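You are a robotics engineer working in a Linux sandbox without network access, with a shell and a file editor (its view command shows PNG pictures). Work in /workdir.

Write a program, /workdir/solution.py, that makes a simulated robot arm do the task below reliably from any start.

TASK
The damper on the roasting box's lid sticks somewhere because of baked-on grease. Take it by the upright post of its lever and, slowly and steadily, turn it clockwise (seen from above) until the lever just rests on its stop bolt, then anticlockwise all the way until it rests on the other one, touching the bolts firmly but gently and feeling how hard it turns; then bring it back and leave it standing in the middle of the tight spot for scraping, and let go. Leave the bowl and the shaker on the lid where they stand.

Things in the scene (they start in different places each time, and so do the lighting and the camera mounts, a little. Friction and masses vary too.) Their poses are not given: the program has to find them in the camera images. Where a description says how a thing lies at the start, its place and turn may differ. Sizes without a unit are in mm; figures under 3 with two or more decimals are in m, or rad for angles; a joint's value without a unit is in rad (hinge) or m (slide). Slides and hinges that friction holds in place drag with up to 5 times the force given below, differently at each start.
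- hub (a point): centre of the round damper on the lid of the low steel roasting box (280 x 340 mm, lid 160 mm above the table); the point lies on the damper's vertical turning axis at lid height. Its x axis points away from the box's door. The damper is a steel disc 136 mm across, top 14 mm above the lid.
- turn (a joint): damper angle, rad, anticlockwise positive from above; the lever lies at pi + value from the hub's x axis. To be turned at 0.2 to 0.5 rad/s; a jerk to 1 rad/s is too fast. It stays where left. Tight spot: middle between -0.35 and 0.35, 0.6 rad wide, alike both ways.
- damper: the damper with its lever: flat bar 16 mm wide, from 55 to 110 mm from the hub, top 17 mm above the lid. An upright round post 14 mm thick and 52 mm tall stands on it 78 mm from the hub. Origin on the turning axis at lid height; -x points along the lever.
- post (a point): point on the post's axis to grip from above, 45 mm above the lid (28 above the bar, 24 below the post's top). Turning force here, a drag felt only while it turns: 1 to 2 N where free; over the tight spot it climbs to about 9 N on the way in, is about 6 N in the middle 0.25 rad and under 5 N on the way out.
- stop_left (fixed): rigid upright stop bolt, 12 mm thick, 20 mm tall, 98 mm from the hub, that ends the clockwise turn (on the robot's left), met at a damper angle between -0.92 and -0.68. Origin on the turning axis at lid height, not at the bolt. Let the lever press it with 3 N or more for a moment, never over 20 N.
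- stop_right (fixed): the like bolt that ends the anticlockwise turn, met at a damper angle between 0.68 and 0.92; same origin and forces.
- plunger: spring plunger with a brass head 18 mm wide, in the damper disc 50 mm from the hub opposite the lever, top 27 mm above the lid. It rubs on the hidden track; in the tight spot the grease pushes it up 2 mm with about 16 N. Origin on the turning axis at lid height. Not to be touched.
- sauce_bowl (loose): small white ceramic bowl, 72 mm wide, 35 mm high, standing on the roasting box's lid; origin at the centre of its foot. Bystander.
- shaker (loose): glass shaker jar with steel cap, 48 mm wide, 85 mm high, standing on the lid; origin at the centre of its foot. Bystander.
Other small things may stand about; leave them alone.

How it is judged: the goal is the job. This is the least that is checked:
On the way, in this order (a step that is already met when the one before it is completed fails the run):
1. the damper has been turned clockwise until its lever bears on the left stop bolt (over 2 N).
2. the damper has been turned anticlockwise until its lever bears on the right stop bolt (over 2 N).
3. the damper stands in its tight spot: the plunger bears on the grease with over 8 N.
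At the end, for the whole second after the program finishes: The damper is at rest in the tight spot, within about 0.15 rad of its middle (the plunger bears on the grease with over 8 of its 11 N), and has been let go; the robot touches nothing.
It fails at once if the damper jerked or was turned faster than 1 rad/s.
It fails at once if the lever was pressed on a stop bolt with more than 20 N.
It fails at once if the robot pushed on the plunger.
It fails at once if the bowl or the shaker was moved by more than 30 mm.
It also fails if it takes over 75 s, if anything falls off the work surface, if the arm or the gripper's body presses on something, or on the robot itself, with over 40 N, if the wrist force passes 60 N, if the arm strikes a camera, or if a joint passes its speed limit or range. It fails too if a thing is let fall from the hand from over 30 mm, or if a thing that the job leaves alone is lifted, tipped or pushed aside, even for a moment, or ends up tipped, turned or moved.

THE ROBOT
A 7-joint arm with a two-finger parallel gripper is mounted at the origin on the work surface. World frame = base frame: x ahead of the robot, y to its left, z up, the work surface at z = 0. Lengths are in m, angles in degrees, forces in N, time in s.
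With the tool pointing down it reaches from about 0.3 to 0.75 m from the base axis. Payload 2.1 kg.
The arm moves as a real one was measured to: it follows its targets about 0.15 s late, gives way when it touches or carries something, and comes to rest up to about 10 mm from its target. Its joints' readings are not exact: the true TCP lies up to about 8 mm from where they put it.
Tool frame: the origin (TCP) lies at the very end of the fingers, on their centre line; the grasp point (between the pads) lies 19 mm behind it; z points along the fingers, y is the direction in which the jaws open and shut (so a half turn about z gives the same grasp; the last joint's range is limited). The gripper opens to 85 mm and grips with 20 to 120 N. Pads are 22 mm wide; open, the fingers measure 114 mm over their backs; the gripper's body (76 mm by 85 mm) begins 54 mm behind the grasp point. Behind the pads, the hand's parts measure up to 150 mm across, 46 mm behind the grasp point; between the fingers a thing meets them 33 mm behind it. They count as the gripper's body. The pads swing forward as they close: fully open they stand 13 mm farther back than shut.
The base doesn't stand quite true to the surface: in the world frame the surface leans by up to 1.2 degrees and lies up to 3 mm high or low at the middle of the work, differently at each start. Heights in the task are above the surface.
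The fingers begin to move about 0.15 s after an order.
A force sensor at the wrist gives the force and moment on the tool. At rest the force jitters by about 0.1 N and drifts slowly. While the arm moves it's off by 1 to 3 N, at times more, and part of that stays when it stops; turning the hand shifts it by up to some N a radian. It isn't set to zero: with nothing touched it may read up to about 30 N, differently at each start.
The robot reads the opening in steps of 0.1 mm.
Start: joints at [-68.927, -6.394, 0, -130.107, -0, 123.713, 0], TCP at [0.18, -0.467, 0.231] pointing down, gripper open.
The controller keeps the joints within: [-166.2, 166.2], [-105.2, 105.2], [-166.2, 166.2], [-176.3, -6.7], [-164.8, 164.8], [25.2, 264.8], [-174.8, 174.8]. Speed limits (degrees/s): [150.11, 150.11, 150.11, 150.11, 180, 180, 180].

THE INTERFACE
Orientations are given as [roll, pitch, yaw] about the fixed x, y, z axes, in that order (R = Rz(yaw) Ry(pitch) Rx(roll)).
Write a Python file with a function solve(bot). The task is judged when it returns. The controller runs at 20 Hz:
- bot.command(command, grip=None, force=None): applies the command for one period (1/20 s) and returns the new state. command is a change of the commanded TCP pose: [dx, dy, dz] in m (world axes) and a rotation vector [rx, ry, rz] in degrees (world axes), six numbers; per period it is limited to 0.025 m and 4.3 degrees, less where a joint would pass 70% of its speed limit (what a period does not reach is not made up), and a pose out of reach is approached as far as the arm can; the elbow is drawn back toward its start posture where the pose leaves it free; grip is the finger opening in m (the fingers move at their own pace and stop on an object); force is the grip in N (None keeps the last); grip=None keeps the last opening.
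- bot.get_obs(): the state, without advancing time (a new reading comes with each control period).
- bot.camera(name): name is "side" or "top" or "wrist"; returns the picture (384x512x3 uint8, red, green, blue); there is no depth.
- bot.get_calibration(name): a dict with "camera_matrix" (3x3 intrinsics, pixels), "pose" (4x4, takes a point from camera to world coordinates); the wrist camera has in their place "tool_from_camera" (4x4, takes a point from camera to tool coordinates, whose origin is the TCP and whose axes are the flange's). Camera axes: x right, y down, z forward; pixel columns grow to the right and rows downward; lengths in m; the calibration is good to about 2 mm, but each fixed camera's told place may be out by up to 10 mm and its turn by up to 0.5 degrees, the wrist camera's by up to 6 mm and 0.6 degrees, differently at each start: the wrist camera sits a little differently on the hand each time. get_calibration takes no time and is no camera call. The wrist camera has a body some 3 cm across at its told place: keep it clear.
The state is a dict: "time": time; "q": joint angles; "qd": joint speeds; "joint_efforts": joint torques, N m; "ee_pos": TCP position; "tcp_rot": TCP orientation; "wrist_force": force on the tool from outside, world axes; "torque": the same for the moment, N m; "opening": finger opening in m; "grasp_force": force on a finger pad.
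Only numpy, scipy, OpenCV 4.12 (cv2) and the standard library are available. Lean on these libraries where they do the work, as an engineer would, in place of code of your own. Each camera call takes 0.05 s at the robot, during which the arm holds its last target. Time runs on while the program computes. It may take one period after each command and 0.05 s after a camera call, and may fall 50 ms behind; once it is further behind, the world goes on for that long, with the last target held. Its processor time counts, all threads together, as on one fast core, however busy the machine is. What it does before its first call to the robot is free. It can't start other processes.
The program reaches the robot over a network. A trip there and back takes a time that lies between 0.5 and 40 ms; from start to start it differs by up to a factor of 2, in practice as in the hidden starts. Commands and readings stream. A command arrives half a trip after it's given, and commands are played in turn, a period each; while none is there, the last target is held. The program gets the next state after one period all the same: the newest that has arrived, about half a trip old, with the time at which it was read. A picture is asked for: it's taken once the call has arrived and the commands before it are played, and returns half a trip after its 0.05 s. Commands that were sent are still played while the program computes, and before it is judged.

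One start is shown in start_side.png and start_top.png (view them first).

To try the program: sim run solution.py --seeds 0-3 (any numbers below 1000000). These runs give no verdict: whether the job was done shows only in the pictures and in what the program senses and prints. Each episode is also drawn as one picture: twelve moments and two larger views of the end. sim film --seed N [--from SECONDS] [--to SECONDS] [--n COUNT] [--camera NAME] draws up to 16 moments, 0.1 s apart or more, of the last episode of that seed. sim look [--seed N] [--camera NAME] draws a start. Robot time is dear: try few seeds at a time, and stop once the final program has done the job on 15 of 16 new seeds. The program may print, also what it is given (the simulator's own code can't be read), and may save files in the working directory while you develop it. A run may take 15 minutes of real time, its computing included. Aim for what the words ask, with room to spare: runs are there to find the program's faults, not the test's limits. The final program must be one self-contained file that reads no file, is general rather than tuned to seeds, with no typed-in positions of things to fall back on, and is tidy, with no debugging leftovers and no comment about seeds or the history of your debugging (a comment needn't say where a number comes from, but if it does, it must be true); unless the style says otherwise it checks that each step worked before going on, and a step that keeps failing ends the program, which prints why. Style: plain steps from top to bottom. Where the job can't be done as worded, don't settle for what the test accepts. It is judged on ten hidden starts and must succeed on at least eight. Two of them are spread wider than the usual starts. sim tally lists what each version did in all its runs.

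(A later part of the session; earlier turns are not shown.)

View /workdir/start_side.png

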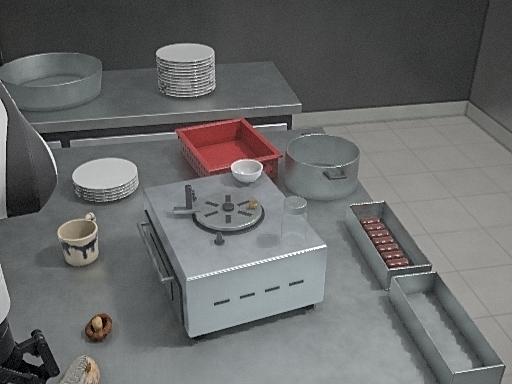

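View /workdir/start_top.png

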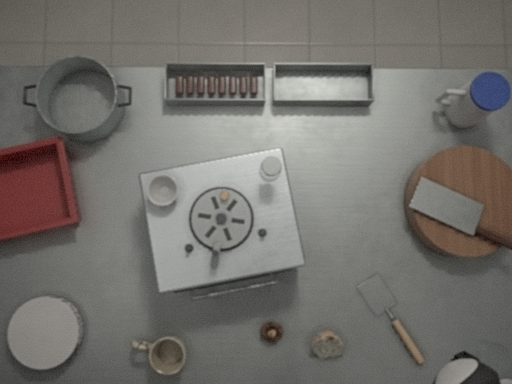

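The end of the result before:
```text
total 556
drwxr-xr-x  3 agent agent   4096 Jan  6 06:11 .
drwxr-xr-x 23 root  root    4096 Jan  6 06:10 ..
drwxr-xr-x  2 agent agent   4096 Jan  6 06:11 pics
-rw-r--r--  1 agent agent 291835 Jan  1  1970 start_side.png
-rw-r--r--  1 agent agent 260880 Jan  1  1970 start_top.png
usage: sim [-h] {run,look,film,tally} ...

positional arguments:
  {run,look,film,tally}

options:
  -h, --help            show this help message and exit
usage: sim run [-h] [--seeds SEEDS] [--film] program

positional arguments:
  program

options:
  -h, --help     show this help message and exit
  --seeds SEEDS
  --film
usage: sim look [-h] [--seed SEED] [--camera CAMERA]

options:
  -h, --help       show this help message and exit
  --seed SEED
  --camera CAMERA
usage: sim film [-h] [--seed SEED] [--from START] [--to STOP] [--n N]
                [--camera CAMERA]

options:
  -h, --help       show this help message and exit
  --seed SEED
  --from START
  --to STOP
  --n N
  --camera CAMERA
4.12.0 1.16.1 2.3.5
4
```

```bash
cd /workdir; ls pics; for s in 1 2 3; do for c in top side; do sim look --seed $s --camera $c; done; done; sim look --seed 1 --camera wrist; ls pics; sim tally
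```

```text
picture: /workdir/pics/look_1.png
picture: /workdir/pics/look_2.png
picture: /workdir/pics/look_3.png
picture: /workdir/pics/look_4.png
picture: /workdir/pics/look_5.png
picture: /workdir/pics/look_6.png
picture: /workdir/pics/look_7.png
look_1.png
look_2.png
look_3.png
look_4.png
look_5.png
look_6.png
look_7.png
no runs yet
```

```bash
cd /workdir; python3 -c "
import cv2,numpy as np
I=[cv2.imread(f'pics/look_{i}.png') for i in range(1,8)]
print([i.shape for i in I])
I=[cv2.resize(i,(512,384)) for i in I]
cv2.imwrite('m.png',np.vstack([np.hstack([I[0],I[2],I[4]]),np.hstack([I[1],I[3],I[5]]),np.hstack([I[6],I[6]*0,I[6]*0])]))"
```

View /workdir/m.png

```text
[(384, 512, 3), (384, 512, 3), (384, 512, 3), (384, 512, 3), (384, 512, 3), (384, 512, 3), (384, 512, 3)]
```

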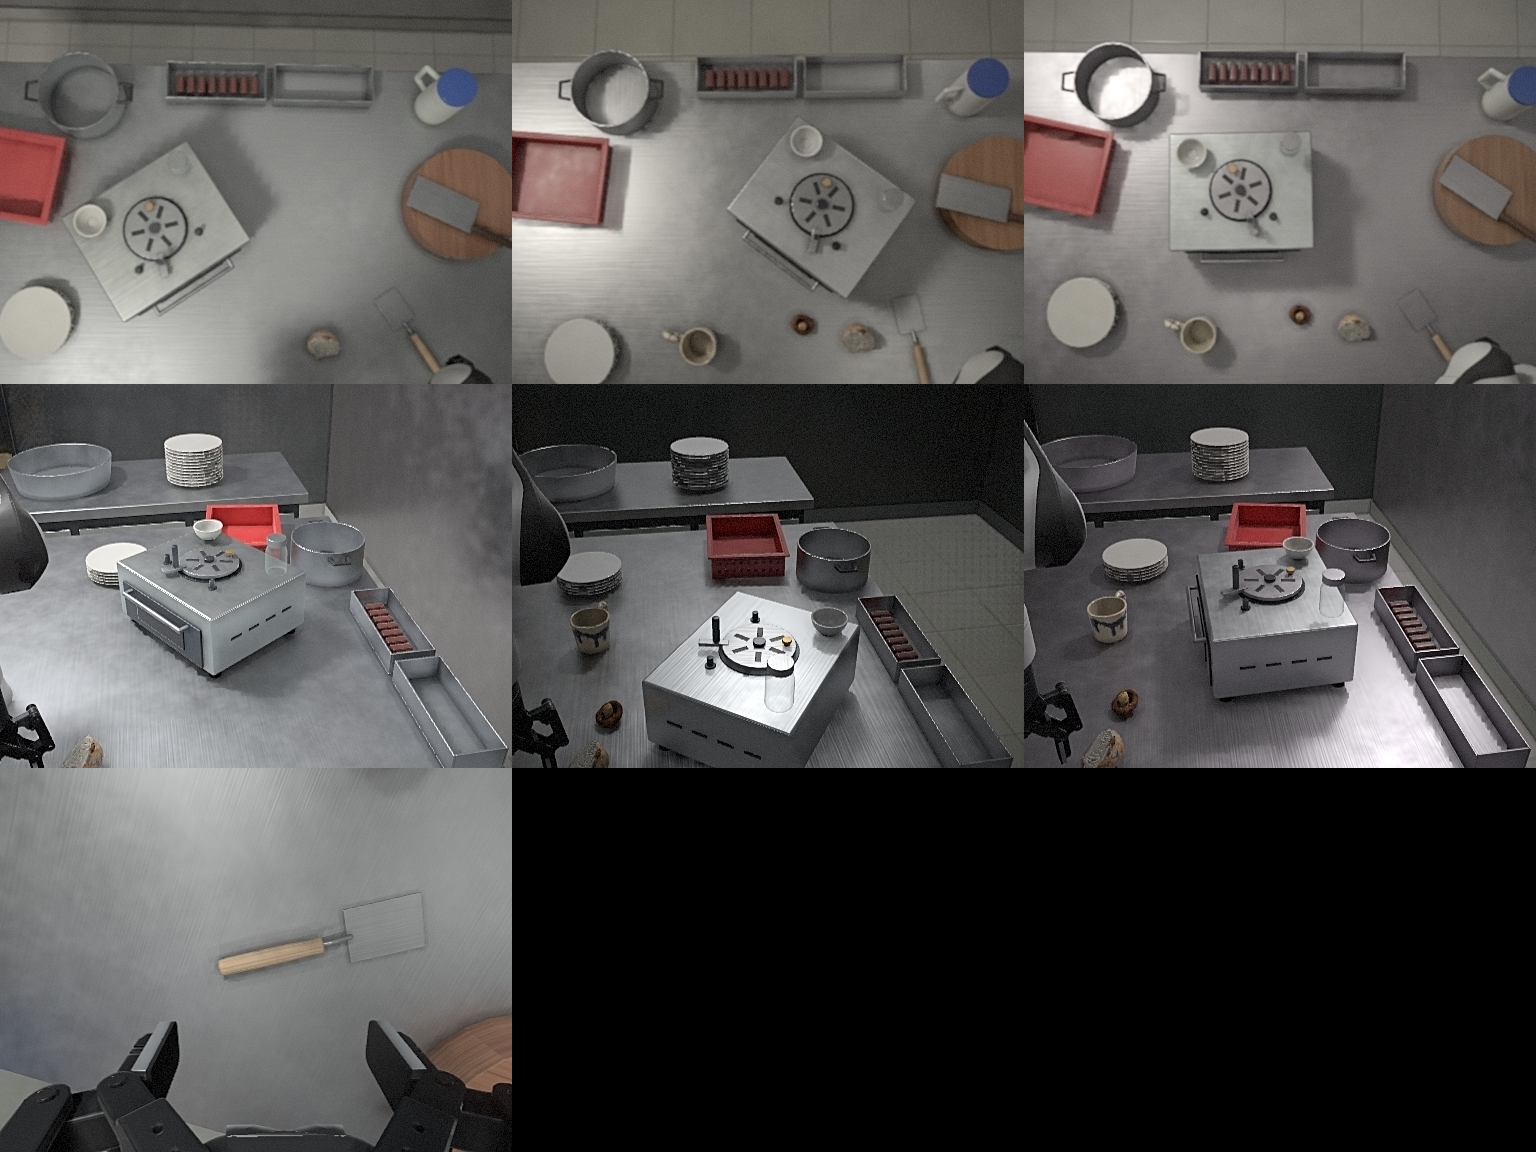

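```bash
cd /workdir; mkdir -p dev data; cat > dev/p0.py <<'E'
import numpy as np, pickle
def solve(bot):
    np.set_printoptions(precision=4,suppress=True)
    o=bot.get_obs(); print(o)
    c={n:bot.get_calibration(n) for n in ("top","side","wrist")}
    print(c)
    pickle.dump(c,open('data/cal0.pkl','wb'))
E
sim run dev/p0.py --seeds 1; python3 -c "
import cv2,numpy as np
a=cv2.imread('start_top.png')[140:300,130:310];b=cv2.imread('start_side.png')[140:300,130:310]
cv2.imwrite('m.png',cv2.resize(np.hstack([a,b]),None,fx=4,fy=4,interpolation=cv2.INTER_CUBIC))"
```

View /workdir/m.png

```text
seed 1: ran (1.3 s)
  peaks (forces smoothed over 0.04 s; joint_speed as a share of its limit): {'wrist_N': 0.04, 'joint_speed': 0.0}
  printed:
    {'time': 0.0, 'q': array([ -68.9265,   -6.4332,    0.0003, -130.1593,    0.0005,  123.7072,
             -0.0007]), 'qd': array([-0.0783,  0.0248,  0.0924,  0.1061,  0.0467,  0.0773,  0.0518]), 'joint_efforts': array([  0.4167, -26.5808,   0.391 ,  22.9837,   0.6841,   2.4396,
            -0.014 ]), 'ee_pos': array([ 0.1797, -0.4662,  0.2312]), 'tcp_rot': array([-179.9996,    0.0189,  -68.9258]), 'wrist_force': array([ 1.1131, -6.9168, -3.1608]), 'torque': array([ 0.0189, -0.0096,  0.0102]), 'grasp_force': 0.0, 'opening': 0.085386}
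    {'top': {'camera_matrix': array([[520.4535,   0.    , 249.2525],
           [  0.    , 520.4535, 189.5251],
           [  0.    ,   0.    ,   1.    ]]), 'pose': array([[ 0.0148, -0.9921,  0.1247,  0.4369],
           [-0.9996, -0.0177, -0.0224,  0.0108],
           [ 0.0244, -0.1243, -0.9919,  1.3454],
           [ 0.    ,  0.    ,  0.    ,  1.    ]])}, 'side': {'camera_matrix': array([[592.9243,   0.    , 252.4785],
           [  0.    , 592.9243, 193.2704],
           [  0.    ,   0.    ,   1.    ]]), 'pose': array([[ 0.9842, -0.1093,  0.1394,  0.4072],
           [-0.1755, -0.4932,  0.852 , -0.9886],
           [-0.0244, -0.863 , -0.5046,  0.8055],
           [ 0.    ,  0.    ,  0.    ,  1.    ]])}, 'wrist': {'camera_matrix': array([[320.9465,   0.    , 256.1015],
           [  0.    , 320.9465, 189.6118],
           [  0.    ,   0.    ,   1.    ]]), 'tool_from_camera': array([[-0.0001,  0.9548,  0.2971, -0.0762],
           [-1.    , -0.0005,  0.0013,  0.0113],
           [ 0.0014, -0.2971,  0.9548, -0.143 ],
           [ 0.    ,  0.    ,  0.    ,  1.    ]])}}
1 run
```

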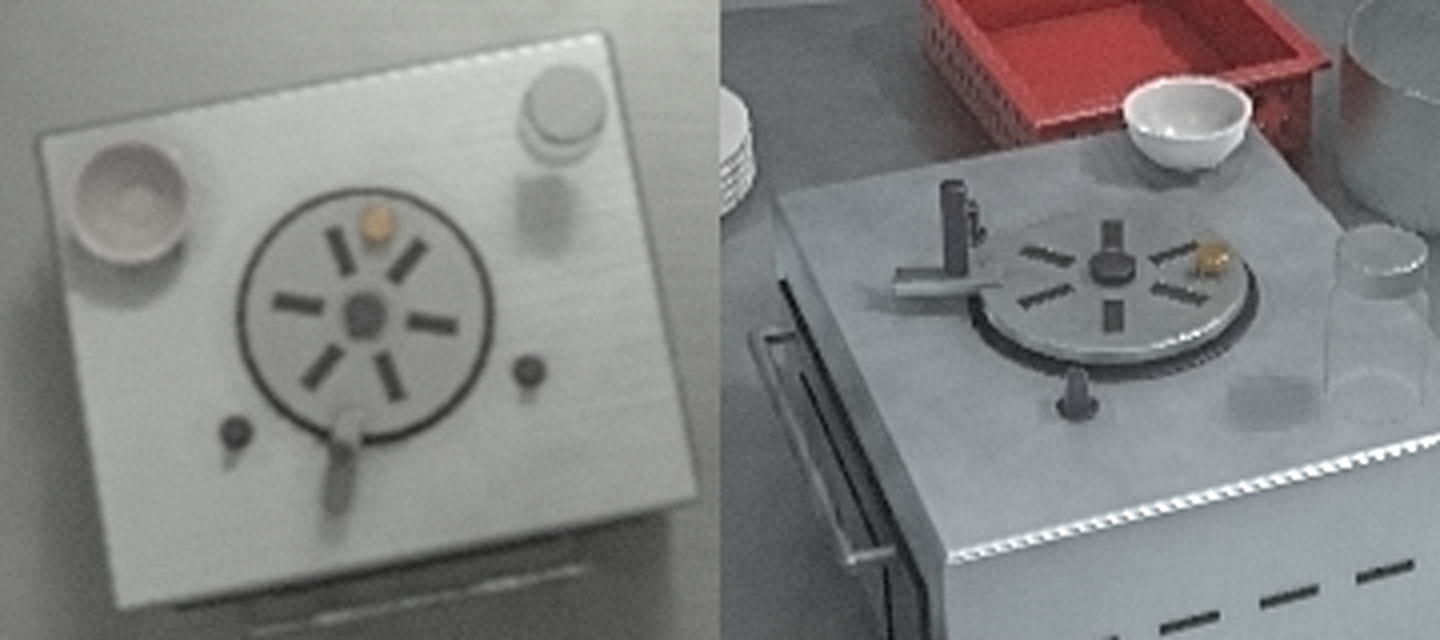

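```bash
cd /workdir; for s in $(seq 4 23); do sim look --seed $s --camera top; done >/dev/null; ls pics | wc -l
cat > dev/top.py <<'E'
import numpy as np, cv2
def plan_view(img,K,pose,centre,z,half,res):
    """rows = x, columns = y"""
    n=(int(round(2*half[1]/res))+1,int(round(2*half[0]/res))+1)
    P=np.array([[0,res,centre[0]-half[0]],[res,0,centre[1]-half[1]],[0,0,z],[0,0,1]])
    H=K@np.linalg.inv(pose)[:3]@P
    return cv2.warpPerspective(img,H,n,flags=cv2.INTER_LINEAR|cv2.WARP_INVERSE_MAP,borderMode=cv2.BORDER_REPLICATE),P
def template(a,res):
    g=np.arange(-40*4-1.5,40*4+2,1)*res/4
    x,y=np.meshgrid(g,g,indexing='ij')
    r=np.hypot(x,y); t=(np.arctan2(y,x)-a)%(np.pi/3)-np.pi/6
    dark=((r>.068)&(r<.075))|(r<.011)|((r>.024)&(r<.054)&(abs(r*np.sin(t))<.0045))
    return cv2.GaussianBlur(cv2.resize(1-dark.astype(np.float32),(81,81),interpolation=cv2.INTER_AREA),(0,0),.8)
def find(img,cal):
    res=.002
    v,P=plan_view(img,cal['camera_matrix'],cal['pose'],(.55,0),.172,(.35,.5),res)
    g=np.log(cv2.cvtColor(v,cv2.COLOR_RGB2GRAY).astype(np.float32)+10)
    best=(-1,)
    for a in np.radians(np.arange(0,60,5)):
        _,s,_,loc=cv2.minMaxLoc(cv2.matchTemplate(g,template(a,res),cv2.TM_CCOEFF_NORMED))
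        if s>best[0]: best=(s,a,np.array(loc)+40)
    s,a,(c,r)=best
    f=cv2.GaussianBlur(v.astype(np.float32),(0,0),2); yel=(f[...,0]-f[...,2])/(f.sum(2)+30)
    A=a+np.arange(6)*np.pi/3
    Y=[yel[int(round(r+25*np.cos(b))),int(round(c+25*np.sin(b)))] for b in A]
    b=A[np.argmax(Y)]
    return (P@[c,r,1])[:3],(b+np.pi)%(2*np.pi)-np.pi,s,np.sort(Y)[-2:]
if __name__=='__main__':
    import pickle,time
    cal=pickle.load(open('data/cal0.pkl','rb'))['top']; out=[]
    for i in [1,3,5]+list(range(8,28))+[0]:
        im=cv2.imread(f'pics/look_{i}.png' if i else 'start_top.png'); t=time.time()
        h,a,s,Y=find(im[...,::-1].copy(),cal); print(i,h.round(3),round(np.degrees(a)),round(s,2),Y.round(3),round(time.time()-t,2))
        v,_=plan_view(im,cal['camera_matrix'],cal['pose'],h,.172,(.24,.24),.0018)
        cv2.line(v,(133,133),(int(133-60*np.sin(a)),int(133-60*np.cos(a))),(0,0,255),1)
        out.append(v[::-1,::-1])
    cv2.imwrite('m.png',np.vstack([np.hstack(out[i:i+6]) for i in range(0,24,6)]))
E
python3 dev/top.py
```

View /workdir/m.png

```text
27
1 [0.494 0.196 0.172] 15 0.82 [0.006 0.106] 0.3
3 [ 0.552 -0.154  0.172] -10 0.84 [0.017 0.112] 0.26
5 [0.584 0.06  0.172] 20 0.61 [0.012 0.103] 0.27
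8 [0.486 0.102 0.172] 25 0.58 [0.005 0.104] 0.29
9 [0.588 0.014 0.172] 5 0.62 [0.009 0.109] 0.25
10 [ 0.486 -0.092  0.172] -20 0.81 [0.017 0.094] 0.33
11 [ 0.518 -0.094  0.172] 15 0.73 [0.01  0.103] 0.3
12 [0.492 0.084 0.172] 25 0.63 [0.005 0.101] 0.25
13 [ 0.622 -0.12   0.172] -20 0.81 [0.007 0.1  ] 0.34
14 [ 0.558 -0.014  0.172] -40 0.68 [0.001 0.096] 0.23
15 [ 0.53  -0.12   0.172] -30 0.74 [0.014 0.101] 0.24
16 [0.508 0.198 0.172] 20 0.76 [0.008 0.104] 0.25
17 [0.562 0.104 0.172] 45 0.66 [0.01  0.089] 0.23
18 [ 0.488 -0.12   0.172] -30 0.76 [0.008 0.106] 0.38
19 [ 0.576 -0.01   0.172] -5 0.77 [0.008 0.089] 0.38
20 [ 0.572 -0.078  0.172] 50 0.83 [0.008 0.105] 0.25
21 [0.584 0.112 0.172] 50 0.53 [0.009 0.1  ] 0.24
22 [0.496 0.168 0.172] -20 0.72 [0.    0.089] 0.3
23 [ 0.536 -0.158  0.172] -20 0.59 [0.013 0.103] 0.37
24 [ 0.61  -0.012  0.172] -15 0.61 [0.006 0.1  ] 0.37
25 [ 0.562 -0.014  0.172] 50 0.66 [0.017 0.099] 0.37
26 [ 0.612 -0.088  0.172] 0 0.77 [0.002 0.104] 0.37
27 [ 0.498 -0.004  0.172] -20 0.73 [0.007 0.107] 0.35
0 [0.518 0.048 0.172] -10 0.73 [0.008 0.091] 0.34
```

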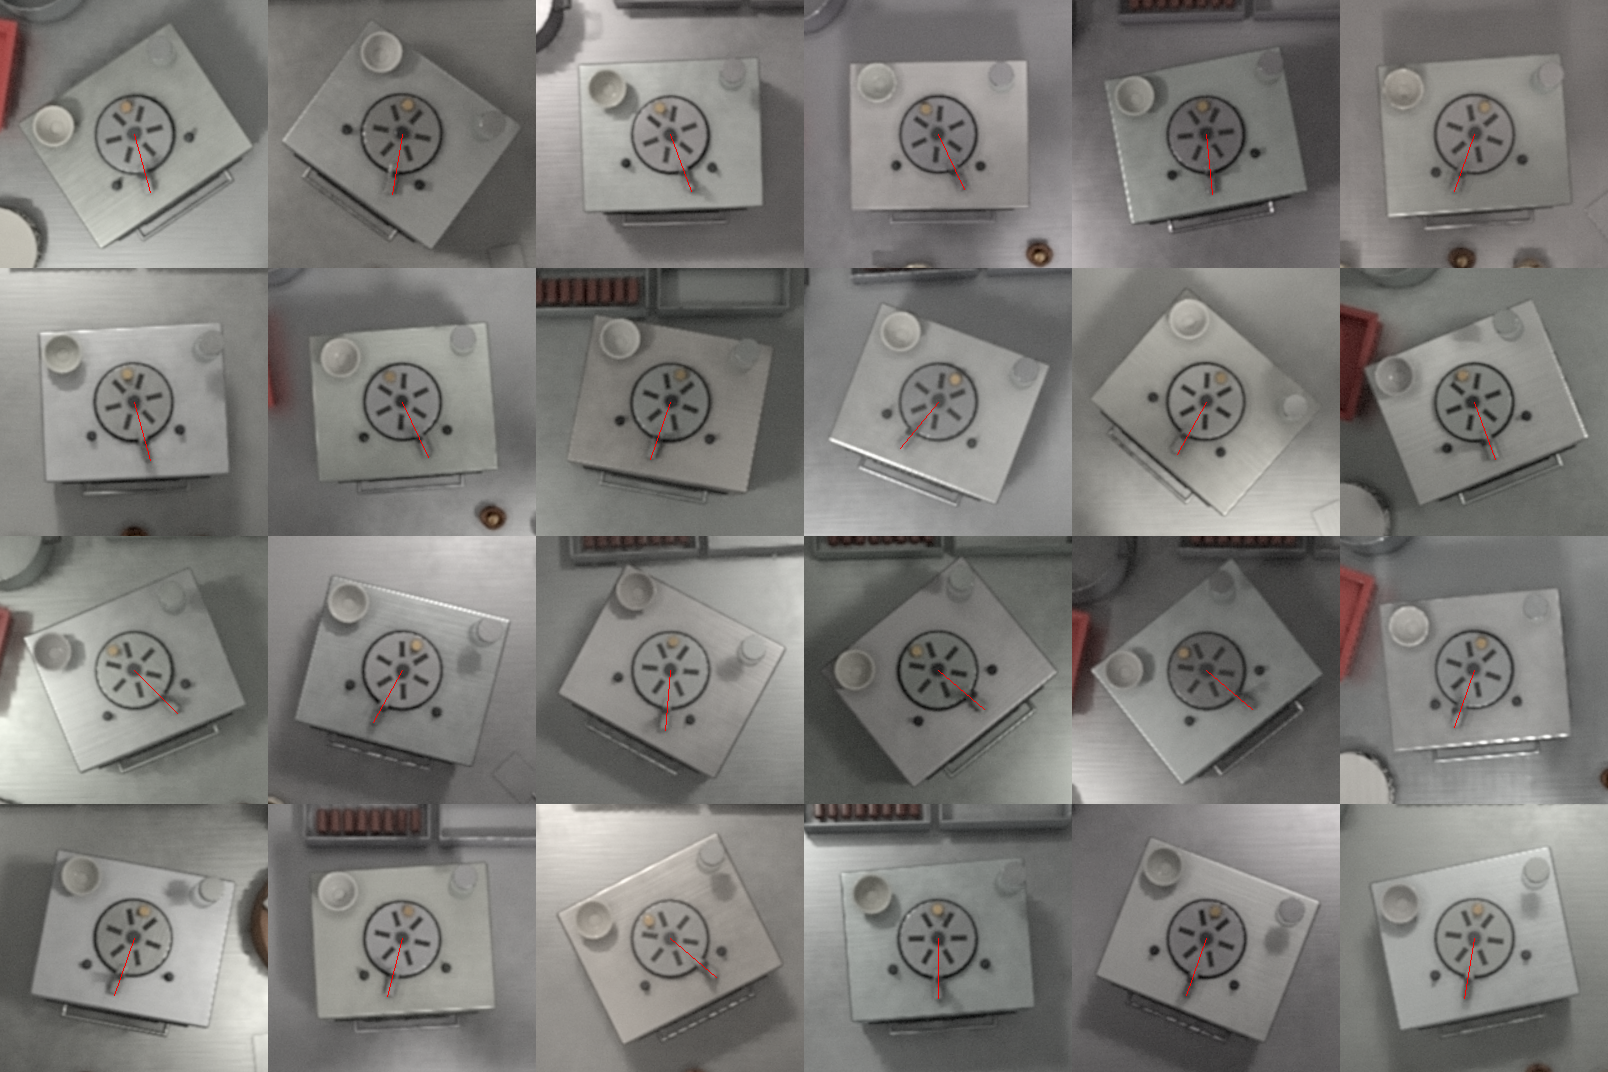

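```bash
cd /workdir; sed '/^if __name__/,$d' dev/top.py > dev/p1.py; cat >> dev/p1.py <<'E'
import pickle
from scipy.spatial.transform import Rotation as Ro
def solve(bot):
    np.set_printoptions(precision=4,suppress=True)
    cal={n:bot.get_calibration(n) for n in ("top","side","wrist")}
    top=bot.camera('top')
    h,a,s,Y=find(top,cal['top']); print(h,a,s,Y)
    o=bot.get_obs(); S=dict(p=np.array(o['ee_pos']),y=np.radians(o['tcp_rot'][2])); log=[]; views=[]
    def step(p,y,tag,**k):
        o=bot.command([*(p-S['p']),0,0,np.degrees(y-S['y'])],**k); S['p']=p;S['y']=y
        log.append(dict(o,cp=p,cy=y,tag=tag)); return o
    def move(p,y,T,tag='m'):
        p0,y0=S['p'],S['y']; n=int(T*20)
        for i in range(1,n+1):
            u=i/n; u=u*u*(3-2*u); step(p0+(p-p0)*u,y0+(y-y0)*u,tag)
    def wait(n,tag='w'):
        for i in range(n): step(S['p'],S['y'],tag)
    def snap():
        wait(14); im=bot.camera('wrist'); views.append((im,bot.get_obs()))
    u=lambda a:np.array([np.cos(a),np.sin(a),0])
    up=lambda z:np.array([0,0,z])
    h[2]=.16
    move(S['p']+up(.1),S['y'],1)
    p=h-.03*u(a)+up(.16)
    move(p,a-.8,3); p=h-.03*u(a)+up(.12);move(p,a-.8,.6); snap()
    move(p,a,1.2); snap(); move(p,a+.8,1.2); snap()
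    move(h-.078*u(a)+up(.1),a,1.4); snap()
    b=a
    for d,n in ((-1,40),(1,80),(-1,40)):
        for i in range(n):
            b+=d*.3/20; step(h-.078*u(b)+up(.1),b,'arc')
        wait(15)
    pickle.dump(dict(cal=cal,top=top,h=h,a=a,log=log,views=views),open(f'data/h_{h[0]:.3f}_{h[1]:.3f}.pkl','wb'))
E
sim run dev/p1.py --seeds 1-3; ls data; python3 -c "import matplotlib; print(matplotlib.__version__)"
```

```text
seed 1: ran (23.07 s, 0.06 s of it while the program computed)
  peaks (forces smoothed over 0.04 s; joint_speed as a share of its limit): {'wrist_N': 0.86, 'joint_speed': 0.3}
  printed:
    [0.494 0.196 0.172] 0.2617993877991496 0.8236227631568909 [0.006  0.1062]
seed 2: ran (23.01 s)
  peaks (forces smoothed over 0.04 s; joint_speed as a share of its limit): {'wrist_N': 0.9, 'joint_speed': 0.31}
  printed:
    [ 0.544 -0.122  0.172] -0.26179938779914913 0.8456152677536011 [0.017 0.116]
seed 3: ran (23.01 s)
  peaks (forces smoothed over 0.04 s; joint_speed as a share of its limit): {'wrist_N': 0.88, 'joint_speed': 0.31}
  printed:
    [0.556 0.056 0.172] 0.34906585039886595 0.7514496445655823 [0.0123 0.0991]
seed 1 drawn, picture: /workdir/pics/film_4_1.png
seed 2 drawn, picture: /workdir/pics/film_4_2.png
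seed 3 drawn, picture: /workdir/pics/film_4_3.png
3 run
cal0.pkl
h_0.494_0.196.pkl
h_0.544_-0.122.pkl
h_0.556_0.056.pkl
Traceback (most recent call last):
  File "<string>", line 1, in <module>
    import matplotlib; print(matplotlib.__version__)
    ^^^^^^^^^^^^^^^^^
ModuleNotFoundError: No module named 'matplotlib'
```

```bash
cd /workdir; cat > dev/plot.py <<'E'
import cv2,numpy as np
C=[(200,0,0),(0,140,0),(0,0,220),(0,140,200),(160,0,160),(0,0,0)]
def plot(series,title='',w=800,h=260,yl=None):
    im=np.full((h,w,3),255,np.uint8)
    X=np.concatenate([s[0] for s in series]);Y=np.concatenate([s[1] for s in series])
    x0,x1=X.min(),X.max();y0,y1=yl or (Y.min(),Y.max()+1e-9)
    fx=lambda x:45+(x-x0)/(x1-x0)*(w-55); fy=lambda y:h-20-(y-y0)/(y1-y0)*(h-40)
    def ticks(a,b,n):
        s=(b-a)/n; e=10**np.floor(np.log10(s)); s=e*min(k for k in(1,2,5,10) if k*e>=s); return np.arange(np.ceil(a/s),np.floor(b/s)+1)*s
    for t in ticks(x0,x1,14): cv2.line(im,(int(fx(t)),20),(int(fx(t)),h-20),(225,)*3);cv2.putText(im,f'{t:.3g}',(int(fx(t))-10,h-5),0,.38,(0,0,0))
    for t in ticks(y0,y1,9): cv2.line(im,(45,int(fy(t))),(w-10,int(fy(t))),(225,)*3);cv2.putText(im,f'{t:.3g}',(2,int(fy(t))+4),0,.38,(0,0,0))
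    for s,c in zip(series,C*3): cv2.polylines(im,[np.c_[fx(np.array(s[0])),fy(np.array(s[1]))].astype(np.int32)],False,c,1,cv2.LINE_AA)
    cv2.putText(im,title,(50,14),0,.45,(0,0,0)); return im
E
cat > dev/a1.py <<'E'
import pickle,glob,cv2,numpy as np
from plot import plot
R=[];V=[]
for f in sorted(glob.glob('data/h_*')):
    d=pickle.load(open(f,'rb')); L=d['log']; g=lambda k:np.array([l[k] for l in L])
    t=g('time');e=(g('ee_pos')-g('cp'))*1e3;F=g('wrist_force');F=F-F[0]
    r=g('tcp_rot')
    R.append(np.vstack([plot([(t,e[:,i]) for i in range(3)],'pos err mm',600,yl=(-12,12)),plot([(t,F[:,i]) for i in range(3)],'F',600),plot([(t,r[:,0]%360-180),(t,r[:,1]),(t,r[:,2]-np.degrees(g('cy')))],'rot err',600,yl=(-4,4))]))
    V.append(np.hstack([v[0][...,::-1] for v in d['views']]))
cv2.imwrite('m.png',np.hstack(R));cv2.imwrite('m2.png',np.vstack(V))
E
python3 dev/a1.py
```

View /workdir/m.png

View /workdir/m2.png

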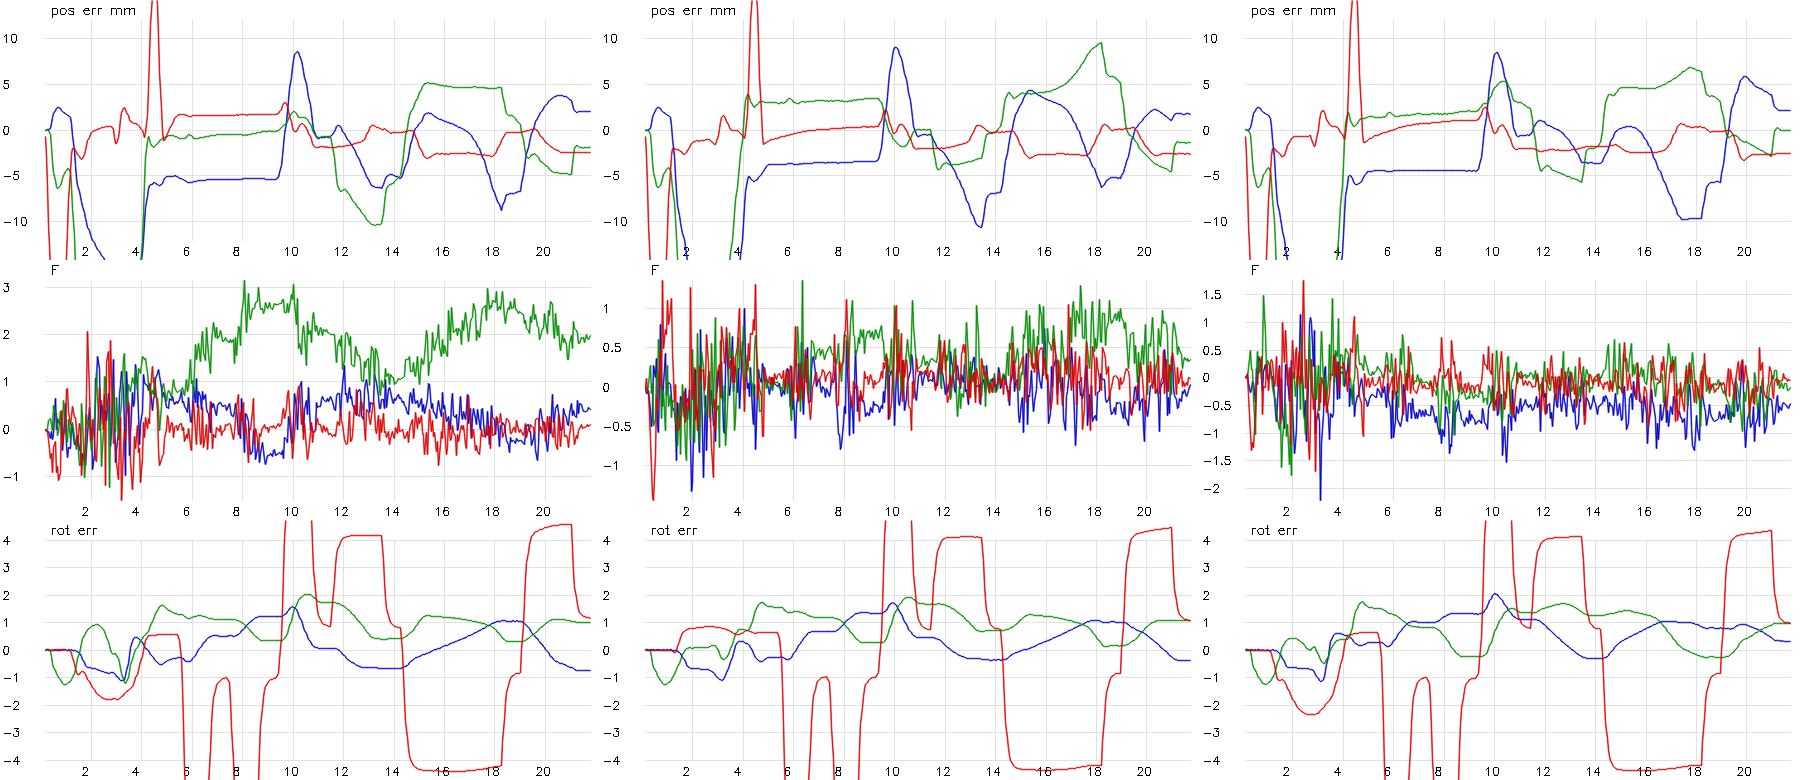

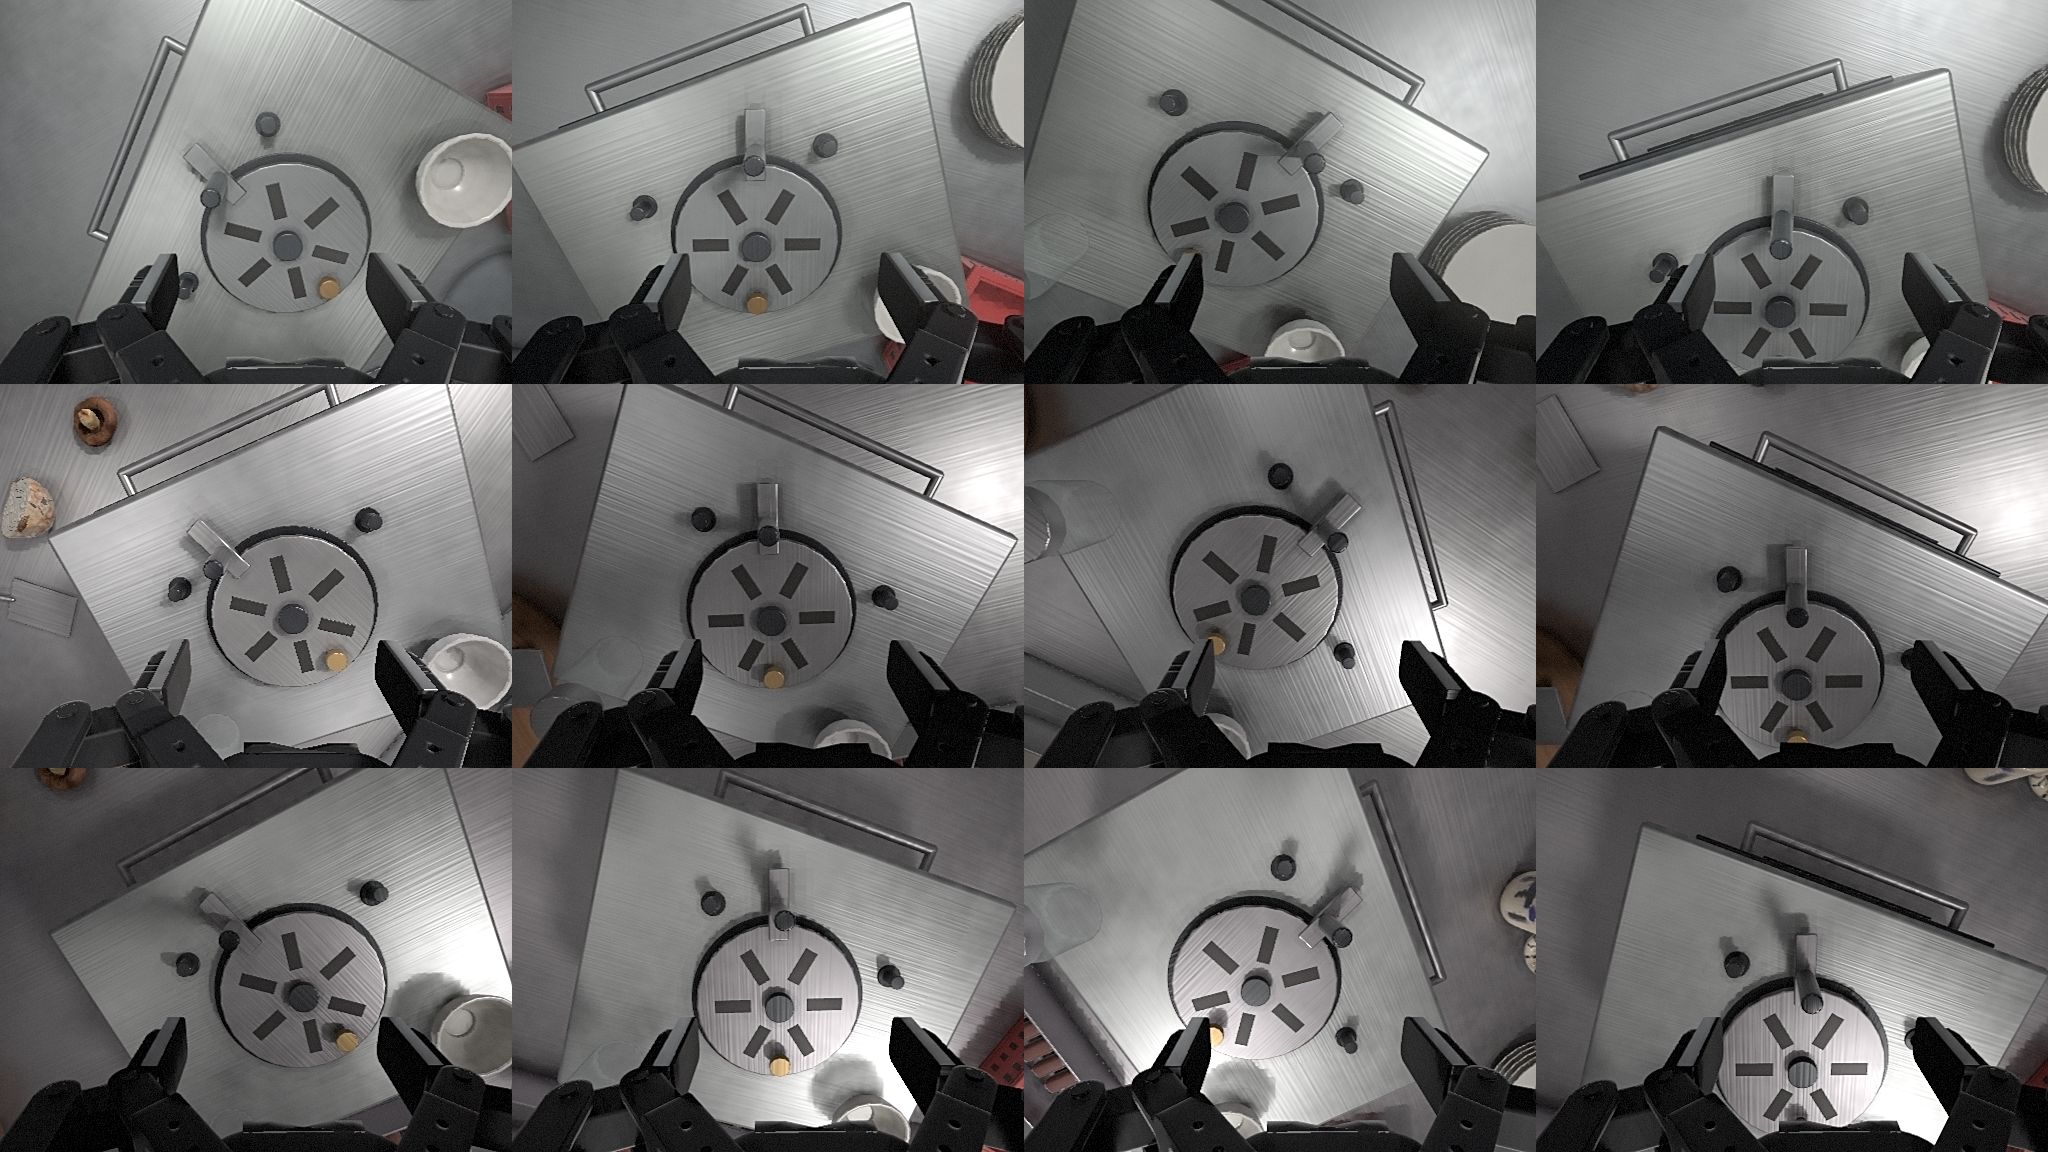

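```bash
cd /workdir; cat > dev/a2.py <<'E'
import pickle,glob,cv2,numpy as np
from top import *
from scipy.spatial.transform import Rotation as Ro
out=[]
for f in sorted(glob.glob('data/h_*')):
    d=pickle.load(open(f,'rb')); c=d['cal']['wrist']; print(c)
    im,o=d['views'][1]
    T=np.eye(4);T[:3,:3]=Ro.from_euler('xyz',o['tcp_rot'],degrees=True).as_matrix();T[:3,3]=o['ee_pos']
    v,P=plan_view(im,c['camera_matrix'],T@c['tool_from_camera'],d['h'],.174,(.13,.13),.0004)
    g=cv2.GaussianBlur(cv2.cvtColor(v,cv2.COLOR_RGB2GRAY),(0,0),1.5).astype(np.float32)
    bg=cv2.morphologyEx(g,cv2.MORPH_CLOSE,cv2.getStructuringElement(cv2.MORPH_ELLIPSE,(35,35)))
    m=(g<.75*bg).astype(np.uint8); cs,_=cv2.findContours(m,cv2.RETR_LIST,cv2.CHAIN_APPROX_NONE); pts=[]
    for k in cs:
        (x,y),(w,h),a=cv2.minAreaRect(k); w,h=sorted([w*.4,h*.4])
        if 6<w<13 and 24<h<34 and np.hypot(x-325,y-325)<150: pts.append((x,y)); print(round(w,1),round(h,1),end=' | ')
    pts=np.array(pts);A=np.c_[2*pts,np.ones(len(pts))];s=np.linalg.lstsq(A,(pts**2).sum(1),rcond=None)[0];cc=s[:2];print('\nr',np.linalg.norm(pts-cc,axis=1)*.4)
    for r in (68,): cv2.circle(v,tuple(int(x*16) for x in cc),int(r/.4*16),(255,0,0),1,cv2.LINE_AA,4)
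    for p in pts: cv2.circle(v,tuple(int(x) for x in p),2,(255,0,0),-1)
    out.append(v[...,::-1])
cv2.imwrite('m.png',np.hstack(out))
E
python3 dev/a2.py
```

View /workdir/m.png

```text
{'camera_matrix': array([[320.94647834,   0.        , 256.10153741],
       [  0.        , 320.94647834, 189.61176515],
       [  0.        ,   0.        ,   1.        ]]), 'tool_from_camera': array([[-1.43891223e-04,  9.54849546e-01,  2.97089757e-01,
        -7.61963396e-02],
       [-9.99999050e-01, -5.44700815e-04,  1.26633864e-03,
         1.13361688e-02],
       [ 1.37098791e-03, -2.97089293e-01,  9.54848717e-01,
        -1.43040391e-01],
       [ 0.00000000e+00,  0.00000000e+00,  0.00000000e+00,
         1.00000000e+00]])}
11.1 31.0 | 11.9 30.8 | 11.3 30.8 | 11.5 31.0 | 
r [39.15916197 39.21261466 39.19484559 39.14125876]
{'camera_matrix': array([[320.94647834,   0.        , 256.10153741],
       [  0.        , 320.94647834, 189.61176515],
       [  0.        ,   0.        ,   1.        ]]), 'tool_from_camera': array([[-1.43891223e-04,  9.54849546e-01,  2.97089757e-01,
        -7.61964786e-02],
       [-9.99999050e-01, -5.44700815e-04,  1.26633864e-03,
         1.13356557e-02],
       [ 1.37098791e-03, -2.97089293e-01,  9.54848717e-01,
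        -1.43040452e-01],
       [ 0.00000000e+00,  0.00000000e+00,  0.00000000e+00,
         1.00000000e+00]])}
10.8 30.9 | 11.9 30.9 | 11.5 30.5 | 11.7 30.6 | 11.5 30.8 | 11.2 30.6 | 
r [38.6784463  38.56504034 38.43082685 38.45829145 38.59314933 38.65156832]
{'camera_matrix': array([[320.94647834,   0.        , 256.10153741],
       [  0.        , 320.94647834, 189.61176515],
       [  0.        ,   0.        ,   1.        ]]), 'tool_from_camera': array([[-1.43891223e-04,  9.54849546e-01,  2.97089757e-01,
        -7.61958138e-02],
       [-9.99999050e-01, -5.44700815e-04,  1.26633864e-03,
         1.13381774e-02],
       [ 1.37098791e-03, -2.97089293e-01,  9.54848717e-01,
        -1.43040130e-01],
       [ 0.00000000e+00,  0.00000000e+00,  0.00000000e+00,
         1.00000000e+00]])}
11.8 32.4 | 11.8 31.8 | 11.9 30.8 | 11.7 30.5 | 11.4 30.9 | 11.6 31.2 | 
r [39.4845558  39.25812113 38.97775048 38.96697445 39.24880045 39.49731038]
```

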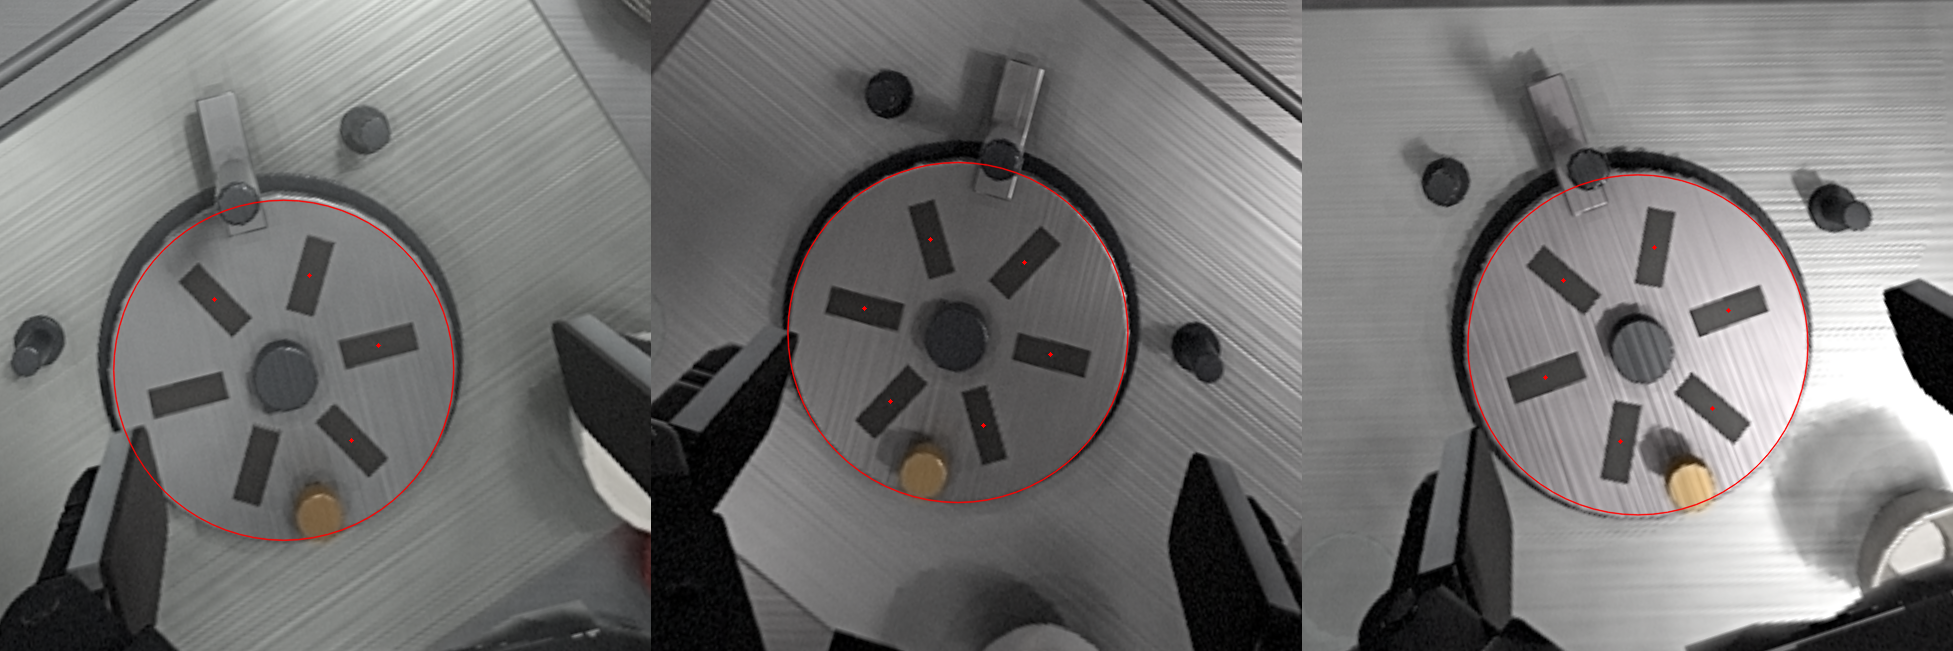

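```bash
cd /workdir; cat > dev/vis.py <<'E'
"""Turn the roasting box's damper to both stops and leave it in its tight spot.

A "heading" is the world direction (rad) from the lever's post to the hub. The hand's
x axis is kept along it, so the jaws close across the lever and turn with it.
"""
import cv2
import numpy as np
from scipy.ndimage import gaussian_filter1d, map_coordinates
from scipy.optimize import least_squares
from scipy.spatial.transform import Rotation

DT = 0.05
UP = np.array([0.0, 0.0, 1.0])

# The damper (m, rad); heights are above the lid.
LID_HEIGHT = 0.160
DISC_TOP = 0.014
POST_RADIUS = 0.078
POST_THICKNESS = 0.014
PLUNGER_RADIUS = 0.050
BOLT_RADIUS = 0.098
BOLT_CLEARANCE = np.arcsin(0.014 / BOLT_RADIUS)  # lever to bolt when they touch
SLOT_RADIUS, SLOT_LENGTH, SLOT_WIDTH = 0.0383, 0.030, 0.011
SLOT_ANGLES = np.radians(30 + 60 * np.arange(6))


class StepFailed(Exception):
    """A step did not work; the message says why."""


def direction(angle):
    """Level unit vector(s) at the given angle(s)."""
    return np.stack([np.cos(angle), np.sin(angle), np.zeros_like(angle)], axis=-1)


def hand_down(heading):
    return Rotation.from_euler("xyz", [np.pi, 0, heading])


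def wrap(angle):
    return (angle + np.pi) % (2 * np.pi) - np.pi


def transform(position, rotation):
    matrix = np.eye(4)
    matrix[:3, :3], matrix[:3, 3] = rotation.as_matrix(), position
    return matrix


# ---------------------------------------------------------------- seeing

def project(points, intrinsics, camera_pose):
    pixels = (points - camera_pose[:3, 3]) @ camera_pose[:3, :3] @ intrinsics.T
    return pixels[..., :2] / pixels[..., 2:]


def plan_view(picture, intrinsics, camera_pose, centre, half_size, cell):
    """Resample a picture on the level plane through centre (rows along x, columns along y).

    Returns the view and the matrix that takes [column, row, 1] to the world point.
    """
    to_world = np.array([[0, cell, centre[0] - half_size[0]],
                         [cell, 0, centre[1] - half_size[1]],
                         [0, 0, centre[2]],
                         [0, 0, 1]])
    size = [round(2 * half / cell) + 1 for half in half_size[::-1]]
    view = cv2.warpPerspective(picture, intrinsics @ np.linalg.inv(camera_pose)[:3] @ to_world, size,
                               flags=cv2.INTER_LINEAR | cv2.WARP_INVERSE_MAP,
                               borderMode=cv2.BORDER_REPLICATE)
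    return view, to_world[:3]


def log_grey(picture):
    return np.log(cv2.cvtColor(picture, cv2.COLOR_RGB2GRAY).astype(np.float32) + 10)


def draw_pattern(is_dark, half_size, cell):
    """Plan-view template of the shape given by is_dark(x, y)."""
    half = round(half_size / cell)
    axis = np.arange(-half, half + 1) * cell
    dark = is_dark(*np.meshgrid(axis, axis, indexing="ij"))
    return cv2.GaussianBlur(1 - dark.astype(np.float32), (0, 0), 0.9)


def in_slot(x, y, angle, radius=0.0):
    along = x * np.cos(angle) + y * np.sin(angle) - radius
    across = y * np.cos(angle) - x * np.sin(angle)
    return (abs(along) < SLOT_LENGTH / 2) & (abs(across) < SLOT_WIDTH / 2)


def damper_pattern(heading, cell):
    """The six slots, the boss at the centre and the dark ring round the disc."""
    def is_dark(x, y):
        radius = np.hypot(x, y)
        slots = [in_slot(x, y, heading + angle, SLOT_RADIUS) for angle in SLOT_ANGLES]
        return np.any(slots, axis=0) | (radius < 0.012) | (abs(radius - 0.072) < 0.004)
    return draw_pattern(is_dark, 0.080, cell)


def best_match(view, pattern):
    """Score and sub-pixel [column, row] of the pattern's centre in the view."""
    scores = cv2.matchTemplate(view, pattern, cv2.TM_CCOEFF_NORMED)
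    _, score, _, (column, row) = cv2.minMaxLoc(scores)
    place = np.array([column, row]) + (len(pattern) - 1) / 2
    for axis, line in enumerate((scores[row, column - 1:column + 2], scores[row - 1:row + 2, column])):
        if len(line) == 3:
            place[axis] += (line[2] - line[0]) / (2 * (2 * line[1] - line[0] - line[2]) + 1e-9)
    return score, place


def match_damper(picture, intrinsics, camera_pose, centre, half_size, headings):
    """Score, disc centre and heading of the best fit of the damper's pattern."""
    cell = 0.002
    view, to_world = plan_view(picture, intrinsics, camera_pose, centre, half_size, cell)
    grey = log_grey(view)
    matches = [(*best_match(grey, damper_pattern(heading, cell)), heading) for heading in headings]
    score, place, heading = max(matches, key=lambda match: match[0])
    return score, to_world @ [*place, 1], heading


def find_damper_from_above(bot):
    """Rough disc centre and heading from the top camera."""
    calibration = bot.get_calibration("top")
    camera = np.array(calibration["camera_matrix"]), np.array(calibration["pose"])
    for _ in range(3):
        picture = bot.camera("top")
        score, centre, heading = match_damper(picture, *camera, (0.55, 0, LID_HEIGHT + DISC_TOP),
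                                              (0.35, 0.55), np.radians(np.arange(0, 60, 5)))
        # The slots repeat every sixth of a turn; the brass plunger tells which sixth it is.
        headings = heading + np.arange(6) * np.pi / 3
        columns, rows = project(centre + PLUNGER_RADIUS * direction(headings) + 0.013 * UP, *camera).T
        colour = cv2.GaussianBlur(picture.astype(np.float32), (0, 0), 1.5)
        yellow = map_coordinates((colour[..., 0] - colour[..., 2]) / (colour.sum(axis=2) + 30),
                                 [rows, columns], order=1)
        if score > 0.4 and yellow.max() - np.median(yellow) > 0.025:
            return centre, wrap(headings[yellow.argmax()])
    raise StepFailed("the top camera does not show the damper and its plunger")


def find_slots(picture, intrinsics, camera_pose, centre, heading):
    """Numbers and pixels of the slots that a wrist picture shows clearly."""
    _, centre, heading = match_damper(picture, intrinsics, camera_pose, centre, (0.125, 0.125),
                                      heading + np.radians(np.arange(-9, 10, 3)))
    cell = 0.0005
    numbers, pixels = [], []
    for number, angle in enumerate(heading + SLOT_ANGLES):
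        view, to_world = plan_view(picture, intrinsics, camera_pose,
                                   centre + SLOT_RADIUS * direction(angle), (0.026, 0.026), cell)
        score, place = best_match(log_grey(view), draw_pattern(lambda x, y: in_slot(x, y, angle), 0.018, cell))
        if score > 0.6:
            numbers.append(number)
            pixels.append(project(to_world @ [*place, 1], intrinsics, camera_pose))
    return numbers, np.reshape(pixels, (-1, 2))


def fit_damper(sightings, intrinsics, mount, centre, heading):
    """Fit the disc's pose and the wrist camera's true mount to the slots seen from several hand poses.

    Returns the disc centre, the heading, the mount and the median error in pixels.
    """
    spread = np.array([0.03, 0.03, 0.01, 0.012, 0.012, 0.3] + [0.0035] * 3 + [0.006] * 3)

    def unpack(x):
        x = x * spread
        return centre + x[:3], x[3:5], heading + x[5], mount @ transform(x[6:9], Rotation.from_rotvec(x[9:]))

    def pixel_errors(x):
        fitted_centre, lean, fitted_heading, fitted_mount = unpack(x)
        slots = fitted_centre + Rotation.from_rotvec([*lean, 0]).apply(
            SLOT_RADIUS * direction(fitted_heading + SLOT_ANGLES))
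        return np.concatenate([project(slots[numbers], intrinsics, hand @ fitted_mount) - pixels
                               for hand, numbers, pixels in sightings])

    fit = least_squares(lambda x: np.r_[pixel_errors(x).ravel() / 0.5, x], np.zeros(12),
                        loss="soft_l1", f_scale=2.0)
    fitted_centre, lean, fitted_heading, fitted_mount = unpack(fit.x)
    print('fit', (fit.x*spread*1e3).round(1), [len(s[1]) for s in sightings])  #DEV
    return fitted_centre, fitted_heading, fitted_mount, np.median(np.linalg.norm(pixel_errors(fit.x), axis=1))


def find_stops(picture, intrinsics, camera_pose, hub, heading):
    """Headings at which the lever should meet the clockwise and the anticlockwise bolt."""
    cell = 0.001
    view, _ = plan_view(picture, intrinsics, camera_pose, hub + 0.003 * UP, (0.13, 0.13), cell)
    grey = log_grey(view)
    pattern = draw_pattern(lambda x, y: np.hypot(x, y) < 0.009, 0.014, cell)
    scores = cv2.matchTemplate(grey, pattern, cv2.TM_CCOEFF_NORMED)
    stops = []
    for sense in (-1, 1):
        angles = heading + sense * np.arange(BOLT_CLEARANCE, 2.0, 0.005)
        places = (len(scores) - 1) / 2 - BOLT_RADIUS / cell * direction(angles)[:, :2]
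        along_circle = map_coordinates(scores, places.T, order=1)
        print('bolt', along_circle.max().round(2), along_circle[abs(angles-angles[along_circle.argmax()])>.15].max().round(2))  #DEV
        stops.append(angles[along_circle.argmax()] - sense * BOLT_CLEARANCE)
    return stops
E
cat > dev/a3.py <<'E'
import pickle,glob,time
from vis import *
import vis
np.set_printoptions(precision=4,suppress=True,linewidth=150)
for f in sorted(glob.glob('data/h_*')):
    d=pickle.load(open(f,'rb')); c=d['cal']['wrist']; K=c['camera_matrix'];M=c['tool_from_camera']
    class B:
        get_calibration=lambda s,n:d['cal'][n]
        camera=lambda s,n:d['top']
    ce,h=find_damper_from_above(B()); print(f,ce,h)
    S=[];t=time.time()
    for im,o in d['views']:
        T=transform(o['ee_pos'],Rotation.from_euler('xyz',o['tcp_rot'],degrees=True))
        S.append((T,*find_slots(im,K,T@M,ce,h)))
    for s in (S[:3],S):
        r=fit_damper(s,K,M,ce,h); print(r[0],r[1],r[3])
    st=find_stops(d['views'][1][0],K,S[1][0]@r[2],r[0]-DISC_TOP*UP,r[1]); print(st,st[1]-st[0],time.time()-t)
E
python3 dev/a3.py
```

```text
data/h_0.494_0.196.pkl [0.493 0.195 0.174] 0.2617993877991496
fit [ 11.7 -12.5   5.   -5.    1.  -13.4   3.8  -2.6  -0.    3.3   4.    0.3] [6, 6, 6]
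[0.5048 0.1825 0.179 ] 0.24839371831938786 0.2531227955063296
fit [ 11.6 -12.6   4.4  -5.4   9.6 -15.8   3.7  -3.    1.3   2.6   4.3   3. ] [6, 6, 6, 6]
[0.5047 0.1824 0.1784] 0.24594942205769973 0.29765668221476504
bolt 0.76 0.15
bolt 0.75 0.41
[np.float64(-0.20905057794230067), np.float64(1.3459494220577006)] 1.5550000000000013 0.28679895401000977
data/h_0.544_-0.122.pkl [ 0.543  -0.1222  0.174 ] -0.26179938779914913
fit [-1.8 -6.9  0.7 -1.9 -5.9 18.8 -0.8 -3.8 -0.9  4.  -1.3 -0.3] [6, 6, 6]
[ 0.5411 -0.1291  0.1747] -0.24295142223836727 0.13663867638311963
fit [-1.8 -6.8  0.5  0.3 -3.  23.2 -0.7 -3.7 -0.2  4.3 -1.7 -4.1] [6, 6, 6, 6]
[ 0.5412 -0.129   0.1745] -0.23857368568130263 0.23176759233309996
bolt 0.76 0.22
bolt 0.81 0.49
[np.float64(-1.5285736856813037), np.float64(0.16642631431869773)] 1.6950000000000014 0.26468920707702637
data/h_0.556_0.056.pkl [0.5558 0.0565 0.174 ] 0.34906585039886595
fit [  5.1   3.1   4.3  -5.6 -16.8  -6.1   0.1   0.3   0.6   2.9   2.2   0.7] [6, 6, 5]
[0.561  0.0596 0.1783] 0.34299550381299254 0.1615793808843411
fit [  5.1   3.3   4.   -5.5 -17.8  -2.6   0.1   0.4   0.9   3.2   2.1  -2.2] [6, 6, 5, 6]
[0.561  0.0597 0.178 ] 0.3464271630865008 0.2133432549201164
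bolt 0.78 0.15
bolt 0.79 0.17
[np.float64(-0.8485728369135004), np.float64(0.7514271630865011)] 1.6000000000000014 0.25327372550964355
```

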